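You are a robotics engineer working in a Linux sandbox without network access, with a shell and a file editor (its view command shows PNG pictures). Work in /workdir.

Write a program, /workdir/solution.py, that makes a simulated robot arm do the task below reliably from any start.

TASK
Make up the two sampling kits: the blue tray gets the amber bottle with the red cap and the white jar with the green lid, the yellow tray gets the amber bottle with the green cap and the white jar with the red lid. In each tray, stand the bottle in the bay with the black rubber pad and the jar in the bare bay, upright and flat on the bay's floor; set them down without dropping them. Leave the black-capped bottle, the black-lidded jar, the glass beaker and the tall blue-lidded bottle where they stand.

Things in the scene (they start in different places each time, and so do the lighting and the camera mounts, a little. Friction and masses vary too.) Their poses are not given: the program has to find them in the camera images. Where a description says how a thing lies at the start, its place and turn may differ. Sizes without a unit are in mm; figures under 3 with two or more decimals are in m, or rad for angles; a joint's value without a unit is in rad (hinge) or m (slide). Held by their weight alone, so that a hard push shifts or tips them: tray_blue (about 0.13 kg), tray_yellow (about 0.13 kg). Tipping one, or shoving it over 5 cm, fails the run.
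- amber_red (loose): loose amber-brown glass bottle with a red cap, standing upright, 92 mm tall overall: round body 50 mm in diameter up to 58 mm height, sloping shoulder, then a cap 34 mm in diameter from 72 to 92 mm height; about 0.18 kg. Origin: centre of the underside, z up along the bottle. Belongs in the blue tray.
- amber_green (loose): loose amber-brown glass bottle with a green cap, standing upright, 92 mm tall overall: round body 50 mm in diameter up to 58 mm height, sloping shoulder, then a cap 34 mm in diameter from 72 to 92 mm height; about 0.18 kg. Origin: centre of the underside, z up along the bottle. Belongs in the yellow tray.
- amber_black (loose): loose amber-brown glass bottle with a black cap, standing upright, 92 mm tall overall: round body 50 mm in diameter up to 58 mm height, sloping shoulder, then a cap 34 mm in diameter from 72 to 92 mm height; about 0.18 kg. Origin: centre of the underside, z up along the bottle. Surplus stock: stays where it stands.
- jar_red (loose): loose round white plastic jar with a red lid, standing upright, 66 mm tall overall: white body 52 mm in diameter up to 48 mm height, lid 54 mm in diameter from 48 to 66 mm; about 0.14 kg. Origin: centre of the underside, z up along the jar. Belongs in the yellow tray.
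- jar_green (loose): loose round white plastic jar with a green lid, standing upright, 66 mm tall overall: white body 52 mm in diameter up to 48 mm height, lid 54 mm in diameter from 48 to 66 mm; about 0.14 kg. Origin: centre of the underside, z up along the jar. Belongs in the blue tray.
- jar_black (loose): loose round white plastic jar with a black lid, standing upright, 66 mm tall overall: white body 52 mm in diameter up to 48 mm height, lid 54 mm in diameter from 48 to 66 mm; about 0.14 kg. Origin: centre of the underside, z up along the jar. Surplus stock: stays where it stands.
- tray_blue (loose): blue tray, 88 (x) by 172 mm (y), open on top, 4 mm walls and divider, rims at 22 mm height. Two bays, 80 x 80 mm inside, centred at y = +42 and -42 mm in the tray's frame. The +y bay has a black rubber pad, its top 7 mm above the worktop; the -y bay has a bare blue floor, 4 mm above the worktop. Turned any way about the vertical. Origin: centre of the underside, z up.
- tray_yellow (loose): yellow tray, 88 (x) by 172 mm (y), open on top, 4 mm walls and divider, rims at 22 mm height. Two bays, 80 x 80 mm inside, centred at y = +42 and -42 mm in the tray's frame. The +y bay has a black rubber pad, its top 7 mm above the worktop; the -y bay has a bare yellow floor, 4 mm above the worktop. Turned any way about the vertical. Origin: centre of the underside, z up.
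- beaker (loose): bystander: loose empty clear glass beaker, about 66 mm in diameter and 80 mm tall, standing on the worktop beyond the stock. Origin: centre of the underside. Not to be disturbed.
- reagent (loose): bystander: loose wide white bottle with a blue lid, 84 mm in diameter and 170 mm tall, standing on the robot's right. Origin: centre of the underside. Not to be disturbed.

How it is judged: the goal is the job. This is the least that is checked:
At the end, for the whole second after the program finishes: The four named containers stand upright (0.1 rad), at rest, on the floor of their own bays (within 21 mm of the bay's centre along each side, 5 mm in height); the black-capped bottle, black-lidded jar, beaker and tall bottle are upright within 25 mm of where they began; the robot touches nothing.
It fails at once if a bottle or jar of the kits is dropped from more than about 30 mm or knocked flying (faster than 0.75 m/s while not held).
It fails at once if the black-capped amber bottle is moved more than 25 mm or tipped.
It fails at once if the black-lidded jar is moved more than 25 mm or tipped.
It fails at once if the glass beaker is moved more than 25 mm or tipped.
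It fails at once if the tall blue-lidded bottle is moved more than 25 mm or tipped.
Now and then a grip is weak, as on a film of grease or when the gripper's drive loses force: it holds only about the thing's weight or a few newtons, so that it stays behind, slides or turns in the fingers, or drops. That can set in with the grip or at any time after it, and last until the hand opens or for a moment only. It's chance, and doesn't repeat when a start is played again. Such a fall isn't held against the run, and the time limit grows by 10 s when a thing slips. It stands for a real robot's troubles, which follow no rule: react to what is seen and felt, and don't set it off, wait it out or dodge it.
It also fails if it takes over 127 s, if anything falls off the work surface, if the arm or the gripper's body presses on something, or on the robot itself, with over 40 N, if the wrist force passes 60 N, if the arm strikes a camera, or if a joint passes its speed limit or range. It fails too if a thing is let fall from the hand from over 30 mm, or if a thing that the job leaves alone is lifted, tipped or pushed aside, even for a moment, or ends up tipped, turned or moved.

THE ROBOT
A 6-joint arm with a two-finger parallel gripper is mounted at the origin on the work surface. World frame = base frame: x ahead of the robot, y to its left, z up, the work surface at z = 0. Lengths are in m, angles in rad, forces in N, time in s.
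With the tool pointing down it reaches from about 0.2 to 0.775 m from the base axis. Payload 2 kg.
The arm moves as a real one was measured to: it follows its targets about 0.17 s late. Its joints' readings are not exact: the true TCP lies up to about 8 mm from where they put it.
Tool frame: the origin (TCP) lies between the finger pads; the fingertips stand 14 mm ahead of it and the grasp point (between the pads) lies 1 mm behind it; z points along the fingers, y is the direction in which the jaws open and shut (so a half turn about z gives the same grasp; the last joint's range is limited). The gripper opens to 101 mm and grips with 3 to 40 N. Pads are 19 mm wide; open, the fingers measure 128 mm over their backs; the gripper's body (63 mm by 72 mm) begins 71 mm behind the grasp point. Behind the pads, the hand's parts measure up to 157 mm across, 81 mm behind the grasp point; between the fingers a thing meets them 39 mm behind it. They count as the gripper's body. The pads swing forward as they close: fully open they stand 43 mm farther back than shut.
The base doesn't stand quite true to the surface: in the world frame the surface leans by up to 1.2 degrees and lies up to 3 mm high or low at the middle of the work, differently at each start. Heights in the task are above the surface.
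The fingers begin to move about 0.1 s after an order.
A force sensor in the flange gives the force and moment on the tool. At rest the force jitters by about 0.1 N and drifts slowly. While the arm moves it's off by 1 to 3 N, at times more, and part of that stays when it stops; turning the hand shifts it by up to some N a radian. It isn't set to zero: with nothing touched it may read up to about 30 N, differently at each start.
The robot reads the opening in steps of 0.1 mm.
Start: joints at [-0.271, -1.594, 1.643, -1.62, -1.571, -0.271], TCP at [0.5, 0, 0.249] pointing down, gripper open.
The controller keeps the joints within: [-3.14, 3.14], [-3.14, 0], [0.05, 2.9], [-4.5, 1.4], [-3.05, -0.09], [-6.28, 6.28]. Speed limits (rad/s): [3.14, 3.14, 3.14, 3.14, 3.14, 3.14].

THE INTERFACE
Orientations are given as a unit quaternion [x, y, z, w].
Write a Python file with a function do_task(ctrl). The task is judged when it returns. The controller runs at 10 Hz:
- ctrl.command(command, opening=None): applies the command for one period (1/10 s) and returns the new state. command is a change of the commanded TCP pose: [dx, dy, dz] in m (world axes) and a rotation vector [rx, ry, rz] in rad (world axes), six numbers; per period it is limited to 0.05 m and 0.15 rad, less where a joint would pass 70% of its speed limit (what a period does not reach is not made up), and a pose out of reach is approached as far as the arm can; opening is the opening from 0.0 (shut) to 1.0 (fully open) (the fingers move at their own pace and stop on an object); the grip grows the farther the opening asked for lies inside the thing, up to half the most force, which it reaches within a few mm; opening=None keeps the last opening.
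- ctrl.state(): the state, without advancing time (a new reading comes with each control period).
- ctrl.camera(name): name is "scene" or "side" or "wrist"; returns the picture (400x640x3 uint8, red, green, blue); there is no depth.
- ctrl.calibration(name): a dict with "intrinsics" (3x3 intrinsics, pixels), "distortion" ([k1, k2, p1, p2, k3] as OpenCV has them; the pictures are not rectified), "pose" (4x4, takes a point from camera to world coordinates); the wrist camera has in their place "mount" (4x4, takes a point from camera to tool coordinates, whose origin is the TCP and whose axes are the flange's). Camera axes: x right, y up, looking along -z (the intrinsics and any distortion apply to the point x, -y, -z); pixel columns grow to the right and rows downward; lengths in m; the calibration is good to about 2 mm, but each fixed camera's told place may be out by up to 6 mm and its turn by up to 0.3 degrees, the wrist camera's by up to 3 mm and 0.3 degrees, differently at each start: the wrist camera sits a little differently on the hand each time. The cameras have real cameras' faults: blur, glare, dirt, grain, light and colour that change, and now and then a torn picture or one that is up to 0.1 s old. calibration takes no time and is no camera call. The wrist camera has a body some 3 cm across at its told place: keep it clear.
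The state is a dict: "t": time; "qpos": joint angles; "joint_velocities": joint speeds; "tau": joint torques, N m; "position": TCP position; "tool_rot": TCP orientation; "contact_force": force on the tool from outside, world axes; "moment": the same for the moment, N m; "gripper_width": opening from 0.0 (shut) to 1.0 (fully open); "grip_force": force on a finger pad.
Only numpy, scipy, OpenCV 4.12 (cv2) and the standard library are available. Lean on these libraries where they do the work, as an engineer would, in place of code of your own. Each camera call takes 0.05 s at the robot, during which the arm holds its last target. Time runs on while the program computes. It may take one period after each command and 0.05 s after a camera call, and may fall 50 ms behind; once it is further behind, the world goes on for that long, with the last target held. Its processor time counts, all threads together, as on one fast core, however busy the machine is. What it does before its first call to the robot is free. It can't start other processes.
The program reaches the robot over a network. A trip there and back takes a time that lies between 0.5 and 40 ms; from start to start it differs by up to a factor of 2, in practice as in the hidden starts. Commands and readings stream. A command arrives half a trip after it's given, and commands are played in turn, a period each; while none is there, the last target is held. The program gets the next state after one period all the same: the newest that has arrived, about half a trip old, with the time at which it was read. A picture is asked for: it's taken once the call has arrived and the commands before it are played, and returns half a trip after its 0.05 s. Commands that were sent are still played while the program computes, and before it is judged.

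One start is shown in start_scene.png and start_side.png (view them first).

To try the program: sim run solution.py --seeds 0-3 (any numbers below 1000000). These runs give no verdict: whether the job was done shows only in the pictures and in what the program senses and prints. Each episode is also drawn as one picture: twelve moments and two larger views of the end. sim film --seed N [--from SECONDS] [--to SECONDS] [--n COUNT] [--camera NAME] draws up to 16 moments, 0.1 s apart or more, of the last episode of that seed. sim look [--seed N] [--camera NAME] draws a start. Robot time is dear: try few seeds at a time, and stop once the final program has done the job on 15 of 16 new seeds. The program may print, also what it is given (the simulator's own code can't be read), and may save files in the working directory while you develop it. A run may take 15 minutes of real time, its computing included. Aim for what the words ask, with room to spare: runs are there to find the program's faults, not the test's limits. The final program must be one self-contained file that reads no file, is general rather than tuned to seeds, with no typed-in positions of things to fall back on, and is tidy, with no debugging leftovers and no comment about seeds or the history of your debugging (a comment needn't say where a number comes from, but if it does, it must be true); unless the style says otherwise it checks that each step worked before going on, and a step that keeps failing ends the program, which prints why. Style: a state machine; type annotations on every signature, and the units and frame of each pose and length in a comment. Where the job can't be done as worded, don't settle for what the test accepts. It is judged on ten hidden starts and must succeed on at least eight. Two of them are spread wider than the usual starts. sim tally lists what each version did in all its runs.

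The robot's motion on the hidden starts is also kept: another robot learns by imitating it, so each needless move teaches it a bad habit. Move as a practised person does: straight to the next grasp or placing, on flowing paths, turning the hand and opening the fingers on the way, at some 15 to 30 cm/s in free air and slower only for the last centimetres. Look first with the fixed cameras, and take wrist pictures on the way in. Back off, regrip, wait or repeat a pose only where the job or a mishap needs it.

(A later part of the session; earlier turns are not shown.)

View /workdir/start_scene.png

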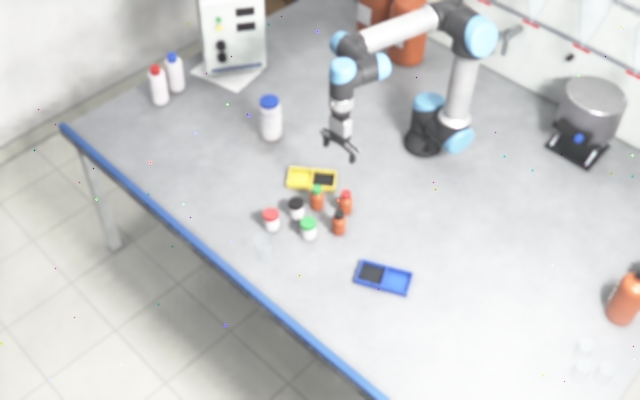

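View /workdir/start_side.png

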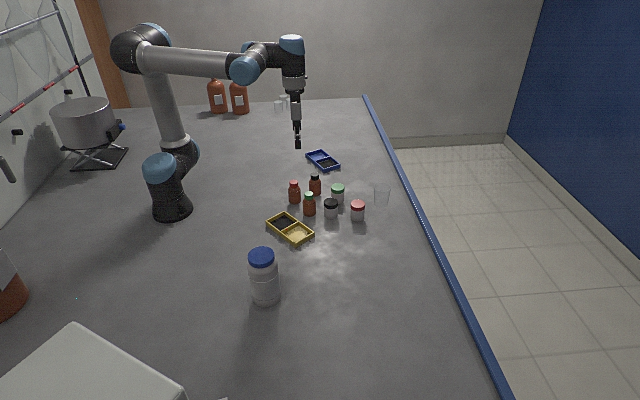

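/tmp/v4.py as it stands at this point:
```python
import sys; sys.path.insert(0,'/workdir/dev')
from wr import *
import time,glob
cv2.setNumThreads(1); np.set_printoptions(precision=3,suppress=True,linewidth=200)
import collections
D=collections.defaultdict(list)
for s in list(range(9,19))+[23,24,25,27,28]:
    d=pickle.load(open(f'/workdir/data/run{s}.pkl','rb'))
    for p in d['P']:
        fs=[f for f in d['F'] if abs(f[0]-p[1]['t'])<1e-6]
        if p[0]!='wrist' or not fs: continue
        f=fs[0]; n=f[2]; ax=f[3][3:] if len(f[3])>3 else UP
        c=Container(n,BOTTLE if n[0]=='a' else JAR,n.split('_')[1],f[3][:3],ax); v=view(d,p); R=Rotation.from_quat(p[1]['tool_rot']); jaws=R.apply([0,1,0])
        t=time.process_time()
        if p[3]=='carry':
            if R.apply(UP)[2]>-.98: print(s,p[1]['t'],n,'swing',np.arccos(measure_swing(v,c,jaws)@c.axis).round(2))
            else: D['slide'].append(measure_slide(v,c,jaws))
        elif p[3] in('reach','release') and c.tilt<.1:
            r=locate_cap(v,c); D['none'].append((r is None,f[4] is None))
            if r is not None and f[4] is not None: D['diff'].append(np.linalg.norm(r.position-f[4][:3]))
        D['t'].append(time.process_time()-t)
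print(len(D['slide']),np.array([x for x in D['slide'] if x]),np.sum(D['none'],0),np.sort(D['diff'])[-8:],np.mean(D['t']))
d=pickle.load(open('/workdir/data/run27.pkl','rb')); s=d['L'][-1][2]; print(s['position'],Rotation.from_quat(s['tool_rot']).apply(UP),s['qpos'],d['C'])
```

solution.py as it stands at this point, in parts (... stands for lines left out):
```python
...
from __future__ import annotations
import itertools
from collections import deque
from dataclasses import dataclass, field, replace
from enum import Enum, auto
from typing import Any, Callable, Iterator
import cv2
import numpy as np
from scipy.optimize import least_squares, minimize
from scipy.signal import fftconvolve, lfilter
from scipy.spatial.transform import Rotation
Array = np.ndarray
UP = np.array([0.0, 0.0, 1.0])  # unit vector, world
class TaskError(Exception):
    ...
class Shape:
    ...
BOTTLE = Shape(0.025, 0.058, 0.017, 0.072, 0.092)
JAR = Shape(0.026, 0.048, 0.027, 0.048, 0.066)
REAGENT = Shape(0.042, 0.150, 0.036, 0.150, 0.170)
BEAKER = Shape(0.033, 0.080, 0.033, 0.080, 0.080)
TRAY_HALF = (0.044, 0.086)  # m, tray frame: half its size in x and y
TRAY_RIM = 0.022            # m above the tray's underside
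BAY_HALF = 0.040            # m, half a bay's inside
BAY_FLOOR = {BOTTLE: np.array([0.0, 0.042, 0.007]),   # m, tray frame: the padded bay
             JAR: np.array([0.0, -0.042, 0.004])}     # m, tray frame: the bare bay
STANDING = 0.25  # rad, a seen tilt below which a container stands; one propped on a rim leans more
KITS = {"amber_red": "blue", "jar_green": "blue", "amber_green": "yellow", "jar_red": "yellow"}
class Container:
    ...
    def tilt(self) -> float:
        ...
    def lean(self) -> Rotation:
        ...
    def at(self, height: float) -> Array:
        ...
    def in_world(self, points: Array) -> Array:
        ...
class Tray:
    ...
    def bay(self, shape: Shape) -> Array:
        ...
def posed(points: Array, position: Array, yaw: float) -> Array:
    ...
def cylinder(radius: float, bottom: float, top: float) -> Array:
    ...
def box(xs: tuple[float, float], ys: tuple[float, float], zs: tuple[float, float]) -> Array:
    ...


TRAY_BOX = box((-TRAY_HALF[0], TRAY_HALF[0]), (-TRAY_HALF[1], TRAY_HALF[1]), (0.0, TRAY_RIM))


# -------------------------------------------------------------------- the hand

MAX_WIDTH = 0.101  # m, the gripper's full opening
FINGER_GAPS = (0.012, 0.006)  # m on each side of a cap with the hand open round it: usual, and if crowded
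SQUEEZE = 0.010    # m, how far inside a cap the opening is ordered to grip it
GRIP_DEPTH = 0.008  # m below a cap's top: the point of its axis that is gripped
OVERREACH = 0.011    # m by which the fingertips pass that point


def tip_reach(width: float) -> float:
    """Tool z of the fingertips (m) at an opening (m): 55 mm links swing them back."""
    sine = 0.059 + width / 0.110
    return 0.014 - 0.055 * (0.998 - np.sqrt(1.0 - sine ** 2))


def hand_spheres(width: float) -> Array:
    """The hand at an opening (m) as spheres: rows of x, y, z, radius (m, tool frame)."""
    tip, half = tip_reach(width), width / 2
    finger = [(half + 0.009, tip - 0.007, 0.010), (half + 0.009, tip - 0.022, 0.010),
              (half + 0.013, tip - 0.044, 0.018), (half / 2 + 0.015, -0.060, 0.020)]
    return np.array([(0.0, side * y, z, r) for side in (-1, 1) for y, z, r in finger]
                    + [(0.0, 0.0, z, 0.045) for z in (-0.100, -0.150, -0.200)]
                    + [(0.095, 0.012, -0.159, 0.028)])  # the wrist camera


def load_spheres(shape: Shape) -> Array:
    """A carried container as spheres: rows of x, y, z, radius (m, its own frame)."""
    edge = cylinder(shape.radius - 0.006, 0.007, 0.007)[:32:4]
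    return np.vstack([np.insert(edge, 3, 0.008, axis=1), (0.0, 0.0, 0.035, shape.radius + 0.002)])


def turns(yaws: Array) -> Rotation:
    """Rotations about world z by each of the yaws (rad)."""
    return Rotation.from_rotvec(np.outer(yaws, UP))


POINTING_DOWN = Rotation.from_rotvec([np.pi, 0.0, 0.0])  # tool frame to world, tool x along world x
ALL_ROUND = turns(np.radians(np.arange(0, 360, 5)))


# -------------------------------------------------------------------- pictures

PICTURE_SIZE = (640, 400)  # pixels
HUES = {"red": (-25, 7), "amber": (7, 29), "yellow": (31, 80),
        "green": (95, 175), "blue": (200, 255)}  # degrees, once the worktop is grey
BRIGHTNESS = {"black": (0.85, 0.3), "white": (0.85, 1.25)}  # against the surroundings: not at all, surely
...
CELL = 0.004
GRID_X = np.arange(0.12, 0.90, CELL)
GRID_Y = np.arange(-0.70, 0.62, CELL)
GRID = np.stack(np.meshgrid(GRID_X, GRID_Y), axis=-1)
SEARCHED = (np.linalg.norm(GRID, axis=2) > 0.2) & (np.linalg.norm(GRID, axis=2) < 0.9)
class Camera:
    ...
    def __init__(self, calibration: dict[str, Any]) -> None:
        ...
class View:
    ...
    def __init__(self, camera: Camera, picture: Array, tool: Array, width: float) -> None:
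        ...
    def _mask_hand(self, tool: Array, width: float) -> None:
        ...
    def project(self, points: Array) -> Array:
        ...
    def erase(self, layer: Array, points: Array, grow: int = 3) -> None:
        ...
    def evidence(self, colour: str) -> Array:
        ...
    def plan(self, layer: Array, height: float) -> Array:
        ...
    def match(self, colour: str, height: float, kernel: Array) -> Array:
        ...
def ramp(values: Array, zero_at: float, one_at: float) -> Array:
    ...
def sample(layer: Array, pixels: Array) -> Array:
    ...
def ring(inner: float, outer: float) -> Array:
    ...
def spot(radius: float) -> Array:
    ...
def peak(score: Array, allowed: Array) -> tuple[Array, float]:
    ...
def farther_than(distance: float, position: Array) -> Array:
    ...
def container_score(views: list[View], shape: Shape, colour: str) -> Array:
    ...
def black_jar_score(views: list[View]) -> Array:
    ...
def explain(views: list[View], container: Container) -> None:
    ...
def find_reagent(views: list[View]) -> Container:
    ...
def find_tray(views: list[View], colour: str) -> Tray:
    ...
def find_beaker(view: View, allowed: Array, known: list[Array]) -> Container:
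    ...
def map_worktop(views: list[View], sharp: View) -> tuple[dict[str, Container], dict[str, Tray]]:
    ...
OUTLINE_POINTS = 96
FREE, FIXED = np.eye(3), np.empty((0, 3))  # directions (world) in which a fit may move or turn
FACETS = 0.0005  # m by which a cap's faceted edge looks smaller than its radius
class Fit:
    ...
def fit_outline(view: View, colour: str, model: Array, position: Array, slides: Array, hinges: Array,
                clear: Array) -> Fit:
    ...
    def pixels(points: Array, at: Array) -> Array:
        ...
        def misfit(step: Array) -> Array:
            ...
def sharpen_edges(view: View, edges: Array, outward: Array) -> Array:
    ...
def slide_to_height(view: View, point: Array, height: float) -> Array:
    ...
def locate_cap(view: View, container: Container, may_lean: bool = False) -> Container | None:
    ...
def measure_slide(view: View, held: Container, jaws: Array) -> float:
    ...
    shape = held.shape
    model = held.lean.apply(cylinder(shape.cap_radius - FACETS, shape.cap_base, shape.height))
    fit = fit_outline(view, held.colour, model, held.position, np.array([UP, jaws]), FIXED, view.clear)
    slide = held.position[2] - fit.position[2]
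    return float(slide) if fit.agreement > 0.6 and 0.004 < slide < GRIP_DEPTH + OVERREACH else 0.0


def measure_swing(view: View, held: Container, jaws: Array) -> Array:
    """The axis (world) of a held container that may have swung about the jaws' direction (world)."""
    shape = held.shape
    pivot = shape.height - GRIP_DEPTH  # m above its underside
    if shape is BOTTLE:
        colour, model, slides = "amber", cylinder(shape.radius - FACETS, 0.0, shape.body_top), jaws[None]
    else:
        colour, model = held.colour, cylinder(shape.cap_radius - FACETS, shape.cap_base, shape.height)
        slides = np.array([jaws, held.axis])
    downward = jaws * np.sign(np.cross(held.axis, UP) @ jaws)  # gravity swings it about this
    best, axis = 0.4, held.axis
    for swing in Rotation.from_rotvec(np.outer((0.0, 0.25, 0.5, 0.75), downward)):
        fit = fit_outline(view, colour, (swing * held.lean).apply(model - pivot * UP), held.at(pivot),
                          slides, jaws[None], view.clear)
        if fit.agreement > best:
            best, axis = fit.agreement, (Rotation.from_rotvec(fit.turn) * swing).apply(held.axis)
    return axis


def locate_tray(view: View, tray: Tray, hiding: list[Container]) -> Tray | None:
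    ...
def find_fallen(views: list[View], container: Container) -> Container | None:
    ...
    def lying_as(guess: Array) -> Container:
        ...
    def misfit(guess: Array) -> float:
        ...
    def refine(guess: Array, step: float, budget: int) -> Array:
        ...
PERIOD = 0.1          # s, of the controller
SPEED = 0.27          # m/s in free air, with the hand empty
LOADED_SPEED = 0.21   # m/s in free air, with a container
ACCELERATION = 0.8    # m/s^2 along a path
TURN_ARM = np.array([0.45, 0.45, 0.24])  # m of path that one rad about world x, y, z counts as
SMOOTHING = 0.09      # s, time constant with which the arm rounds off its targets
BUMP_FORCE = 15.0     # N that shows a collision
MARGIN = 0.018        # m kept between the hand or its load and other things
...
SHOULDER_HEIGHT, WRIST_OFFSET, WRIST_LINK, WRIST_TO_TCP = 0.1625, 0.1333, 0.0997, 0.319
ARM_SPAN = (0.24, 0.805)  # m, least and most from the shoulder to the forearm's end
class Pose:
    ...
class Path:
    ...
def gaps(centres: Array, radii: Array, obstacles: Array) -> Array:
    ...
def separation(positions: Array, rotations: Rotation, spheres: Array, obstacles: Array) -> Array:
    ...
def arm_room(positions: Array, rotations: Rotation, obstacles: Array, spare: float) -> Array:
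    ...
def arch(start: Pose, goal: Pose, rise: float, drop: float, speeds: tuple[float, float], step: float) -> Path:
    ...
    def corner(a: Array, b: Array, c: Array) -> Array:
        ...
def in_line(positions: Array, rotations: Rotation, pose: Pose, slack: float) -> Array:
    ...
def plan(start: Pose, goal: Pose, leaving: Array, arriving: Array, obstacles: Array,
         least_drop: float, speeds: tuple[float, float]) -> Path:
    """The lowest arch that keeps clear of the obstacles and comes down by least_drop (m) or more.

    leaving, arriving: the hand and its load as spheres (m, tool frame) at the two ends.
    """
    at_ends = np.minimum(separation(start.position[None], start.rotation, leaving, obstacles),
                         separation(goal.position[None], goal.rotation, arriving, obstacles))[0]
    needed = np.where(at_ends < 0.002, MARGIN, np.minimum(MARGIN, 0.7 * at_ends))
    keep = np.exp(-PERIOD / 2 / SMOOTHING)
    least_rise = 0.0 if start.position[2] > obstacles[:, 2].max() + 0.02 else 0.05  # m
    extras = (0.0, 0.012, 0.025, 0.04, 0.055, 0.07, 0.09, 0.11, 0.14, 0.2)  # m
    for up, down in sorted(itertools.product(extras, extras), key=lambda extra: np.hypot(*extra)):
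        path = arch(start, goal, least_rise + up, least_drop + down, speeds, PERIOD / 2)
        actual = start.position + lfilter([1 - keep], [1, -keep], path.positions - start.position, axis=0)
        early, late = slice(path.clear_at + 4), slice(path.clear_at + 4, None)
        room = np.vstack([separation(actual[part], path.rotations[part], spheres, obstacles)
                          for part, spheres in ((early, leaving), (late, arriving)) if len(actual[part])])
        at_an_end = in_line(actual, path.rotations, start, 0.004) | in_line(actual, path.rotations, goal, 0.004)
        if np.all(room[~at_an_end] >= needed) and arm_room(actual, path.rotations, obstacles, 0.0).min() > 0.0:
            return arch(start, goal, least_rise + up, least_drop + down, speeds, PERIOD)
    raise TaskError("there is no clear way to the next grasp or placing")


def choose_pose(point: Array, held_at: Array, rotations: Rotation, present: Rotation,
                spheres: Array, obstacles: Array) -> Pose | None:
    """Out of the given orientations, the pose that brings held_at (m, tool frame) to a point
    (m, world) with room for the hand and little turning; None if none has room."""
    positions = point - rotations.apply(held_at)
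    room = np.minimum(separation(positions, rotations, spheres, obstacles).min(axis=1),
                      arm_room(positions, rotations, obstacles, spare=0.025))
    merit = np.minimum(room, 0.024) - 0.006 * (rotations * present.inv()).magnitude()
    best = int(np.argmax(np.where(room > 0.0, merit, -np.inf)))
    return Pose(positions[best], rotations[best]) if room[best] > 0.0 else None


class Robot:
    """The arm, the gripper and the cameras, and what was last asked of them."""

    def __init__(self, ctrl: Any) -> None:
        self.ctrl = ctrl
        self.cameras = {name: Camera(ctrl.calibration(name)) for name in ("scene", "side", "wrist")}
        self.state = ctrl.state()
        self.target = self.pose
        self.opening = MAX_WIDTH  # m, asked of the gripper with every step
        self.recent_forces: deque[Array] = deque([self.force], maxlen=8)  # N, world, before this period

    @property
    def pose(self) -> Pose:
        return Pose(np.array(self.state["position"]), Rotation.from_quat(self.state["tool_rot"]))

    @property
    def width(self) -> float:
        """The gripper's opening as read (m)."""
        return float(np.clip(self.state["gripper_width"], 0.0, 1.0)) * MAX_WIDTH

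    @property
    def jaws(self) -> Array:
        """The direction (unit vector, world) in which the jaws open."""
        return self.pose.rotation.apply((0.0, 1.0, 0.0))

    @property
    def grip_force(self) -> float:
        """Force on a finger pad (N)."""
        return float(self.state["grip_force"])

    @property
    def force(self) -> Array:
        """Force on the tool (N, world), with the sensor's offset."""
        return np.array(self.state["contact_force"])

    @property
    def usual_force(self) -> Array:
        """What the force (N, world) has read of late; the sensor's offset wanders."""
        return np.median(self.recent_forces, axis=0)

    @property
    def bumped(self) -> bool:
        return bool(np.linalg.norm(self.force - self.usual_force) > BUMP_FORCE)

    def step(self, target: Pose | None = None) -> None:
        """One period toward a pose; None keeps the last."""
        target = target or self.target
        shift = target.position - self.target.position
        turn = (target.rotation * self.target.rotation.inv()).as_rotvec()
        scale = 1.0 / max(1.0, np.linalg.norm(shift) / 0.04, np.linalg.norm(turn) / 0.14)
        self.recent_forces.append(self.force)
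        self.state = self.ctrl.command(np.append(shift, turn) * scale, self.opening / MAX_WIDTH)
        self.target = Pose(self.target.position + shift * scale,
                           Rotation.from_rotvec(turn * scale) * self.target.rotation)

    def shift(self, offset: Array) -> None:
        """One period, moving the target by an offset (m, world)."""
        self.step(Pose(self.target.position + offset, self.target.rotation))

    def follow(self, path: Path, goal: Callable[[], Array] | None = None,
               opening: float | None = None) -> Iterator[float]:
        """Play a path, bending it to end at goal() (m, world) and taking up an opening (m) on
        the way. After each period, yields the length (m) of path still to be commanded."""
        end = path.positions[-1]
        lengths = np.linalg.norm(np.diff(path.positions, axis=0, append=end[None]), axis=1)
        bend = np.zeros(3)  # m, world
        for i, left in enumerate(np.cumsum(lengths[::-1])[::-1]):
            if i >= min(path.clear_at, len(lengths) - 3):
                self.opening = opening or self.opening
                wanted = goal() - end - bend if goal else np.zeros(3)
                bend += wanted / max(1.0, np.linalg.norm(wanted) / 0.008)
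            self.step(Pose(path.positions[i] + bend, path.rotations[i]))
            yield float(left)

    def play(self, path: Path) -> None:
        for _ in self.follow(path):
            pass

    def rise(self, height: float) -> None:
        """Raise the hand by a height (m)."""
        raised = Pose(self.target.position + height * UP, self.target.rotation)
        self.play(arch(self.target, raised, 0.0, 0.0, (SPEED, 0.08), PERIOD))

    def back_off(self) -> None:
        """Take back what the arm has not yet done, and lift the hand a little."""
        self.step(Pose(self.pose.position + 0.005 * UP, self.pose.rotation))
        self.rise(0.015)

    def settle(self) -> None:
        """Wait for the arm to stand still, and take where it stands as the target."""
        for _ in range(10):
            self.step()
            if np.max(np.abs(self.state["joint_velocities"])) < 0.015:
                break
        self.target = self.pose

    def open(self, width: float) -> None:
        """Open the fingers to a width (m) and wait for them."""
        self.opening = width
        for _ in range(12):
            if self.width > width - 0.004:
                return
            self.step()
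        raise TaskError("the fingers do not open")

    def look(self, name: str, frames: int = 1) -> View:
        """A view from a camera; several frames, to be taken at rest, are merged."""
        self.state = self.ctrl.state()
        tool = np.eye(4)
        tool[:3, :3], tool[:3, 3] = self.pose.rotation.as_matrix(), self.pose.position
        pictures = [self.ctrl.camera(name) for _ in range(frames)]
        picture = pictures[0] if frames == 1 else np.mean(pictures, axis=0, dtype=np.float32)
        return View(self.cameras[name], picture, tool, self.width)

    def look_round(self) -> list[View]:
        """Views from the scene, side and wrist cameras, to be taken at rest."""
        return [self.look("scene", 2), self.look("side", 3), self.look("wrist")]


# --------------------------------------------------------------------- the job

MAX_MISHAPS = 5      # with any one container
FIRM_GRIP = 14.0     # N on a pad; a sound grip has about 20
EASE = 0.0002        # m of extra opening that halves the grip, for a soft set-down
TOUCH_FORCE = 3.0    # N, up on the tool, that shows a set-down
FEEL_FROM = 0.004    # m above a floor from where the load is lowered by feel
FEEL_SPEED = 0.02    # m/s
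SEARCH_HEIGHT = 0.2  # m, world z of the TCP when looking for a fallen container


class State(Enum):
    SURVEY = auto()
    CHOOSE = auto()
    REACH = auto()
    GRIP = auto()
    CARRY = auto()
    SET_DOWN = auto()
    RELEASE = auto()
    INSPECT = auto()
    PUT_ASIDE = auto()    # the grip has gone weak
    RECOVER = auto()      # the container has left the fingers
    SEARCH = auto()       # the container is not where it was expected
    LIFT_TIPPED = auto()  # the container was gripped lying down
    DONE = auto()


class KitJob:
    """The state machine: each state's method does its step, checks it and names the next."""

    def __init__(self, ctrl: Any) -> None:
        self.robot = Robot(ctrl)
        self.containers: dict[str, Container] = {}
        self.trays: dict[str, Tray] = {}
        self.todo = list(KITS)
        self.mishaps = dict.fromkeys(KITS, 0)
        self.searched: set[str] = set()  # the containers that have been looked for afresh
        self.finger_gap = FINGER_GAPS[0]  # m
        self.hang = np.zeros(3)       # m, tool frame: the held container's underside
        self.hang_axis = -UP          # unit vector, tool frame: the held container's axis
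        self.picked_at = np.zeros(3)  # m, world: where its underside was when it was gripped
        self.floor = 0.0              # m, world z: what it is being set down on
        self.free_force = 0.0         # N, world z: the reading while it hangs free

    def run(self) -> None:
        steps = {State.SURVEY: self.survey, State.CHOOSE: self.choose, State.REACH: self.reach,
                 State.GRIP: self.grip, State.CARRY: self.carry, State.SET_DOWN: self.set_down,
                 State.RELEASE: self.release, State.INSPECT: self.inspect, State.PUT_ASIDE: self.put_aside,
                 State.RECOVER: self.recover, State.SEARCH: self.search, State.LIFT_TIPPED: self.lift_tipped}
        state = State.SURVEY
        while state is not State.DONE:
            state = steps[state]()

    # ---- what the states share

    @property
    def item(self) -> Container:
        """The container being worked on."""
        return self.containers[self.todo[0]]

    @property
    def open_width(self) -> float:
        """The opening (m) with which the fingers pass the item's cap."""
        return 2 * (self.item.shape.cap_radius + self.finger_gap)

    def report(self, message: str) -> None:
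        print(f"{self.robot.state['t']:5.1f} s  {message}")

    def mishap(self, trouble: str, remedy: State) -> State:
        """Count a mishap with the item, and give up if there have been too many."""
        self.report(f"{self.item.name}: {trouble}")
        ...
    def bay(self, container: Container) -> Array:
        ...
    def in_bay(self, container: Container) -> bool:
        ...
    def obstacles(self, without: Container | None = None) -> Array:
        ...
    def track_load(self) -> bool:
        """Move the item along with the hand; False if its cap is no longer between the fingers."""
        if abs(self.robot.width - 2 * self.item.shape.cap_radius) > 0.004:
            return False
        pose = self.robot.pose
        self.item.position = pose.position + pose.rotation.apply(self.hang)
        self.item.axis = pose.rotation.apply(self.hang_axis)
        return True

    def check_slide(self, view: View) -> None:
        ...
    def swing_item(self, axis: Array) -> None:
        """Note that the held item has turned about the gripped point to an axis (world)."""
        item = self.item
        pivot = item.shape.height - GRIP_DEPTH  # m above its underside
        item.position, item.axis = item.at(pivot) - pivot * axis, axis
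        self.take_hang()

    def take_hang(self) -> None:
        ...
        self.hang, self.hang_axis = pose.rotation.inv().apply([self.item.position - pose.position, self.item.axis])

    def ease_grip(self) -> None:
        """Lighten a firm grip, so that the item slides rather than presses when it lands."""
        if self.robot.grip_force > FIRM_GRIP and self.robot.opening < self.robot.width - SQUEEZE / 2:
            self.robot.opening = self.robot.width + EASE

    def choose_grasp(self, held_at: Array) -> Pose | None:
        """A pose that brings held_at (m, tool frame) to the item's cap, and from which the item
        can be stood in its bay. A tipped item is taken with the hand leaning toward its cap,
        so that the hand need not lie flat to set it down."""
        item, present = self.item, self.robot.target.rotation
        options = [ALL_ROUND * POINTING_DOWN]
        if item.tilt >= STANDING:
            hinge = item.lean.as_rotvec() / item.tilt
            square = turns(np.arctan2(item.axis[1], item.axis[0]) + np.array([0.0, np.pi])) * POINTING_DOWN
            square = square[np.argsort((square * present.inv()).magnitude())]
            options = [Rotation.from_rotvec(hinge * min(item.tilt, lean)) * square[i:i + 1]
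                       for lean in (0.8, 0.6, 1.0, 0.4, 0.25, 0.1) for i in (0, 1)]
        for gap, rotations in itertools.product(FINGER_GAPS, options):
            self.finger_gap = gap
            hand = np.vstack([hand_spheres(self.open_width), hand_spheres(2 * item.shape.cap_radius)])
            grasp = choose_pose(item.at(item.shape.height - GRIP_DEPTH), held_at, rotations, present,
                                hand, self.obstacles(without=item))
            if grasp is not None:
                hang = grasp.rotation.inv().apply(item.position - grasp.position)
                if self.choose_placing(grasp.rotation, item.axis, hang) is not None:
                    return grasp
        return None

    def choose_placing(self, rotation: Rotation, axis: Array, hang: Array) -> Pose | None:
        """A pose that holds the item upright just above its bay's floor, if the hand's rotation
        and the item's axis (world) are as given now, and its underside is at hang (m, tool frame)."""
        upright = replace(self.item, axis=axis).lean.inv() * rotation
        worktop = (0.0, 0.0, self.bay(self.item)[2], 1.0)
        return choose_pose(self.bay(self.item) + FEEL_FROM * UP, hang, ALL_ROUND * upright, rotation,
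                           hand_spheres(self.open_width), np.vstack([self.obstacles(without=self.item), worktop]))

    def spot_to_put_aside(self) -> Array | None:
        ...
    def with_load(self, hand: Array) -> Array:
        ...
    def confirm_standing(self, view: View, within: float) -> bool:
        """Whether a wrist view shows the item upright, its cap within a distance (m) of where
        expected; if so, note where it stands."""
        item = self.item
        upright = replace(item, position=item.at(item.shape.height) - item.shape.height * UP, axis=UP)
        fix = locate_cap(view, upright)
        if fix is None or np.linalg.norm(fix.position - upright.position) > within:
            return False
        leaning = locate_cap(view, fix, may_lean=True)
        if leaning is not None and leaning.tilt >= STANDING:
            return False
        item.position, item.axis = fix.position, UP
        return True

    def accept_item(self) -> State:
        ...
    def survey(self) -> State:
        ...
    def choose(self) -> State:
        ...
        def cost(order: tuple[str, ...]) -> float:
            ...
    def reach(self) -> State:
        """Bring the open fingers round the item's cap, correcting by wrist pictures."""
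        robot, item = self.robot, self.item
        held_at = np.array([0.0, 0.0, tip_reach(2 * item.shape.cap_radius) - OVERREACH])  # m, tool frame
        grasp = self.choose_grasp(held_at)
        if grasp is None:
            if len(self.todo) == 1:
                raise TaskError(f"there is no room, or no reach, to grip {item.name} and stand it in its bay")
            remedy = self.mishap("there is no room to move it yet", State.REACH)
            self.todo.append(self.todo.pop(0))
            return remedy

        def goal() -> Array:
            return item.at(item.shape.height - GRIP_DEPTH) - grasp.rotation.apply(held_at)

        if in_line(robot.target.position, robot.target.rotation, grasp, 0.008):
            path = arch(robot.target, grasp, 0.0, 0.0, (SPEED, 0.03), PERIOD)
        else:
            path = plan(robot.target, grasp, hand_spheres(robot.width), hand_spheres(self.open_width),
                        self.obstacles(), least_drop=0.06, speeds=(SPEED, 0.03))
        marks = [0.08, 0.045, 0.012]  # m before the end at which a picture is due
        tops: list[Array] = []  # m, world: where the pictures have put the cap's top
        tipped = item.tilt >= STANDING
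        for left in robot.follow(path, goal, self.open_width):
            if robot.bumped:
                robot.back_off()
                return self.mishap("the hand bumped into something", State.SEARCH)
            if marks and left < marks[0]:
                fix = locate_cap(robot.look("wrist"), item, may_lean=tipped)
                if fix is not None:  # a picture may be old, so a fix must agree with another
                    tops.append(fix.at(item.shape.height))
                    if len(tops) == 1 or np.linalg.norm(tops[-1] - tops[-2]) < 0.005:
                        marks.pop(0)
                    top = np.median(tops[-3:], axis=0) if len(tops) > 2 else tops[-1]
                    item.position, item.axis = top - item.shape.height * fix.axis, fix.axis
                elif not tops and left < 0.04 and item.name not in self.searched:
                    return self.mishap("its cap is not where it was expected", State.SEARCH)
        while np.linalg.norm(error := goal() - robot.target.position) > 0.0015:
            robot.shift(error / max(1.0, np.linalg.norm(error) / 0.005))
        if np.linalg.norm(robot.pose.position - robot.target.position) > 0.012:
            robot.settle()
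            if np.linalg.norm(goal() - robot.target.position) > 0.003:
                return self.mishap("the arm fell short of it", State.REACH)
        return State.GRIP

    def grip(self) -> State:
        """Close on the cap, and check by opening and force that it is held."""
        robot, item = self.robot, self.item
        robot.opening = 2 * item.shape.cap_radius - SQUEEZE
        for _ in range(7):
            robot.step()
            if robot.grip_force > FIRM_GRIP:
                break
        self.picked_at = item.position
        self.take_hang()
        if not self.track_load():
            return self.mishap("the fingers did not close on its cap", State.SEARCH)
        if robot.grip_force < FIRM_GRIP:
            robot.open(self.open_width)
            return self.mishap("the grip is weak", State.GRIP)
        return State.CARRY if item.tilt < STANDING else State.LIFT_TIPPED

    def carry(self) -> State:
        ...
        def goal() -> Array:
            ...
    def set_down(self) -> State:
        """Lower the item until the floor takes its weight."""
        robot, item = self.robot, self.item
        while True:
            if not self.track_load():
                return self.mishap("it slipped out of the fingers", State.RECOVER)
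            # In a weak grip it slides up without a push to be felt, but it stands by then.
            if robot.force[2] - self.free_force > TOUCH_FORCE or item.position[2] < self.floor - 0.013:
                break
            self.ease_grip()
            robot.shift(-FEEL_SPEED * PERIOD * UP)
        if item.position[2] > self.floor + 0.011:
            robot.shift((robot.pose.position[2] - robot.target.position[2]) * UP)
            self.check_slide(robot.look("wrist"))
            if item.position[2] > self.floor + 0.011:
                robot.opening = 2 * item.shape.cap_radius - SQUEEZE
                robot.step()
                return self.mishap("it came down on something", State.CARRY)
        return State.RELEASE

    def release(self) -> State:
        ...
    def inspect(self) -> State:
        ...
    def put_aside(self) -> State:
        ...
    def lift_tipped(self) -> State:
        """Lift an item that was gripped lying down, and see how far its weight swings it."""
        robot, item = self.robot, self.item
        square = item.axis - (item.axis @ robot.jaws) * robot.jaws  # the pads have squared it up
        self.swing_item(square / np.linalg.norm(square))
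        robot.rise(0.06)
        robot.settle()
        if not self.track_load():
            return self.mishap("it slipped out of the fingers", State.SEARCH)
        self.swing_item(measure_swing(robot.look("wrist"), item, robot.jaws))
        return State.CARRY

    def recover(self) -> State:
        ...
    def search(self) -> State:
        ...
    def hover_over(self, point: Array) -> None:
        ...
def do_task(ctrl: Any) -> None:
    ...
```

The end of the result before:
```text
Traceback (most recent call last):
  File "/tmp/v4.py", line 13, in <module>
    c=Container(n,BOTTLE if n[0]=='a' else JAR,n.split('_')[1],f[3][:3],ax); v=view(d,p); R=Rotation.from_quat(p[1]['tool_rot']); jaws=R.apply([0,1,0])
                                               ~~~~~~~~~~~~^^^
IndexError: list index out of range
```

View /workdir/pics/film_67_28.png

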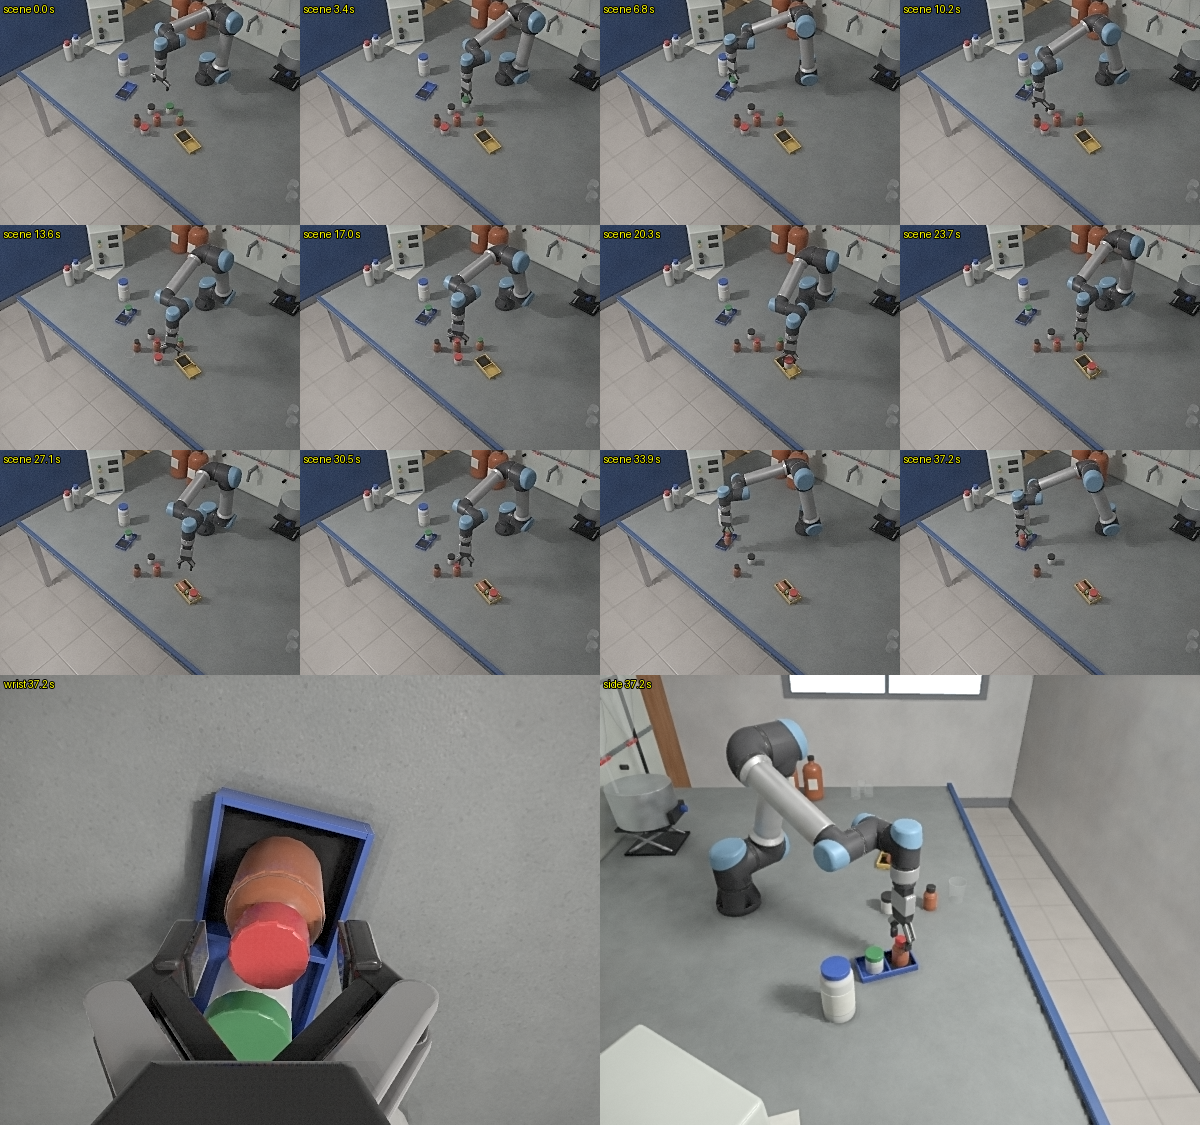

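```bash
cd /workdir; python3 - <<'E'
s=open('solution.py').read()
def rep(a,b):
    global s
    assert s.count(a)==1,(s.count(a),a)
    s=s.replace(a,b)
def between(a,b,new):
    global s
    assert s.count(a)==1,a
    i=s.index(a); j=s.index(b,i); s=s[:i]+new+s[j:]
between("MAX_WIDTH = 0.101","def tip_reach",'''MAX_WIDTH = 0.101  # m, the gripper's full opening
SQUEEZE = 0.010    # m, how far inside a container the opening is ordered to grip it
GRIP_DEPTH = 0.008  # m below a cap's top: the point of its axis that is gripped
OVERREACH = 0.011  # m by which the fingertips pass the gripped point


@dataclass(frozen=True)
class Hold:
    """Where and how the fingers take a container."""
    height: float  # m above its underside: the gripped point of its axis
    width: float   # m, its diameter there
    gap: float     # m left on each side of it while the hand is open

    @property
    def open_width(self) -> float:
        """The opening (m) with which the fingers pass it."""
        return self.width + 2 * self.gap

    @property
    def point(self) -> Array:
        """The gripped point (m, tool frame)."""
        return np.array([0.0, 0.0, tip_reach(self.width) - OVERREACH])


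def holds(container: Container) -> list[Hold]:
    """The ways to take a container, best first: by its cap, or a lying bottle by its body;
    with the hand well open, or barely if things stand close."""
    shape = container.shape
    places = [(shape.height - GRIP_DEPTH, 2 * shape.cap_radius)]
    if shape is BOTTLE and container.tilt > 1.2:
        places.append((0.040, 2 * shape.radius))
    return [Hold(height, width, gap) for gap in (0.012, 0.006) for height, width in places]


''')
rep("GRIP_DEPTH = 0.008  # m below","GRIP_DEPTH = 0.008  # m below")
rep("def measure_swing(view: View, held: Container, jaws: Array) -> Array:","def measure_swing(view: View, held: Container, pivot: float, jaws: Array) -> Array:")
rep('''about the jaws' direction (world)."""
    shape = held.shape
    pivot = shape.height - GRIP_DEPTH  # m above its underside
''','''about the jaws' direction (world),
    being gripped at pivot (m above its underside)."""
    shape = held.shape
''')
rep("measure_swing(robot.look(\"wrist\"), item, robot.jaws)","measure_swing(robot.look(\"wrist\"), item, self.hold.height, robot.jaws)")
rep("        self.finger_gap = FINGER_GAPS[0]  # m\n","        self.hold = Hold(0.0, 0.0, 0.0)  # on the item; chosen with each grasp\n")
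between("    @property\n    def open_width(self) -> float:\n        \"\"\"The opening (m) with which the fingers pass the item","    def report(","")
s=s.replace("self.open_width","self.hold.open_width")
rep("abs(self.robot.width - 2 * self.item.shape.cap_radius)","abs(self.robot.width - self.hold.width)")
rep("False if its cap is no longer","False if it is no longer")
rep('''        item = self.item
        pivot = item.shape.height - GRIP_DEPTH  # m above its underside
''','''        item, pivot = self.item, self.hold.height
''')
s=s.replace("2 * item.shape.cap_radius - SQUEEZE","self.hold.width - SQUEEZE")
between("    def choose_grasp(","    def choose_placing",'''    def choose_grasp(self) -> Pose | None:
        """Choose the hold on the item, and a pose for it from which the item can be stood in its
        bay. A tipped item is taken with the hand leaning toward its cap, so that the hand need
        not lie flat to set it down."""
        item, present = self.item, self.robot.target.rotation
        options = [ALL_ROUND * POINTING_DOWN]
        if item.tilt >= STANDING:
            hinge = item.lean.as_rotvec() / item.tilt
            square = turns(np.arctan2(item.axis[1], item.axis[0]) + np.array([0.0, np.pi])) * POINTING_DOWN
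            square = square[np.argsort((square * present.inv()).magnitude())]
            options = [Rotation.from_rotvec(hinge * min(item.tilt, lean)) * square[i:i + 1]
                       for lean in (0.8, 0.6, 1.0, 0.4, 0.25, 0.1) for i in (0, 1)]
        for hold, rotations in itertools.product(holds(item), options):
            by_body = hold.height < item.shape.body_top < item.shape.cap_base
            if by_body and rotations[0].apply(-UP) @ item.axis > np.cos(0.7):
                continue  # its cap would meet the hand
            self.hold = hold
            hand = np.vstack([hand_spheres(hold.open_width), hand_spheres(hold.width)])
            grasp = choose_pose(item.at(hold.height), hold.point, rotations, present, hand,
                                self.obstacles(without=item))
            if grasp is not None:
                hang = grasp.rotation.inv().apply(item.position - grasp.position)
                if self.choose_placing(grasp.rotation, item.axis, hang) is not None:
                    return grasp
        return None

''')
rep("            by_body = hold.height < item.shape.body_top < item.shape.cap_base\n            if by_body and rotations","            if hold.height < item.shape.body_top and rotations")
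rep('''        held_at = np.array([0.0, 0.0, tip_reach(2 * item.shape.cap_radius) - OVERREACH])  # m, tool frame
        grasp = self.choose_grasp(held_at)''','''        grasp = self.choose_grasp()''')
rep("item.at(item.shape.height - GRIP_DEPTH) - grasp.rotation.apply(held_at)","item.at(self.hold.height) - grasp.rotation.apply(self.hold.point)")
rep("Bring the open fingers round the item's cap,","Bring the open fingers round the item,")
rep("Close on the cap, and","Close on the item, and")
rep("the fingers did not close on its cap","the fingers did not close on it")
rep("robot.open(max(self.hold.open_width, robot.opening))","robot.open(max(self.hold.open_width, robot.opening))")
# leaving a place at which the arm is already at its limits must stay possible
rep('''        if np.all(room[~at_an_end] >= needed) and arm_room(actual, path.rotations, obstacles, 0.0).min() > 0.0:''','''        arm = arm_room(actual, path.rotations, obstacles, 0.0)
        if np.all(room[~at_an_end] >= needed) and np.all(arm[np.argmax(arm > 0.0):] > 0.0):''')
rep("return self.width + 2 * self.gap","return self.width + 2 * self.gap")
open('solution.py','w').write(s)
v=open('/tmp/v4.py').read().replace("        f=fs[0]; n=f[2];","        if '_' not in fs[0][2]: continue\n        f=fs[0]; n=f[2];").replace("measure_swing(v,c,jaws)","measure_swing(v,c,c.shape.height-.008,jaws)")
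open('/tmp/v4.py','w').write(v)
E
OMP_NUM_THREADS=1 python3 /tmp/v4.py; grep -n "hold.open_width" solution.py | head -3
```

```text
25 14.175 amber_red swing 0.0
25 14.325 amber_red swing nan
25 14.475 amber_red swing nan
25 14.6333 amber_red swing nan
25 14.7833 amber_red swing nan
25 14.9333 amber_red swing nan
25 15.0833 amber_red swing nan
25 15.2333 amber_red swing nan
25 15.3833 amber_red swing nan
25 15.5333 amber_red swing nan
25 15.6917 amber_red swing nan
25 15.8417 amber_red swing nan
25 43.1333 jar_green swing 0.37
25 43.9833 jar_green swing 0.37
27 13.3 amber_green swing 0.04
27 15.05 amber_green swing 0.08
27 31.725 jar_green swing 0.0
27 32.5833 jar_green swing 0.01
125 [] [3 3] [0.002 0.002 0.003 0.003 0.003 0.005 0.006 0.007] 0.011242079366445931
[0.654 0.24  0.197] [-0.201 -0.663 -0.721] [ 0.403 -0.423  0.052 -0.647 -2.131 -0.706] {'reagent': array([ 0.34 , -0.504,  0.   ]), 'jar_green': array([0.736, 0.298, 0.119]), 'amber_green': array([ 0.635, -0.276,  0.011]), 'jar_red': array([ 0.436, -0.044,  0.   ]), 'amber_red': array([0.684, 0.076, 0.   ]), 'amber_black': array([ 0.608, -0.1  ,  0.   ]), 'jar_black': array([0.788, 0.028, 0.   ]), 'beaker': array([ 0.736, -0.112,  0.   ])}
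1075:            hand = np.vstack([hand_spheres(hold.open_width), hand_spheres(hold.width)])
1090:                           hand_spheres(self.hold.open_width), np.vstack([self.obstacles(without=self.item), worktop]))
1102:                          self.with_load(hand_spheres(self.hold.open_width)), self.obstacles(without=item))
/tmp/v4.py:17: RuntimeWarning: invalid value encountered in arccos
  if R.apply(UP)[2]>-.98: print(s,p[1]['t'],n,'swing',np.arccos(measure_swing(v,c,c.shape.height-.008,jaws)@c.axis).round(2))
```

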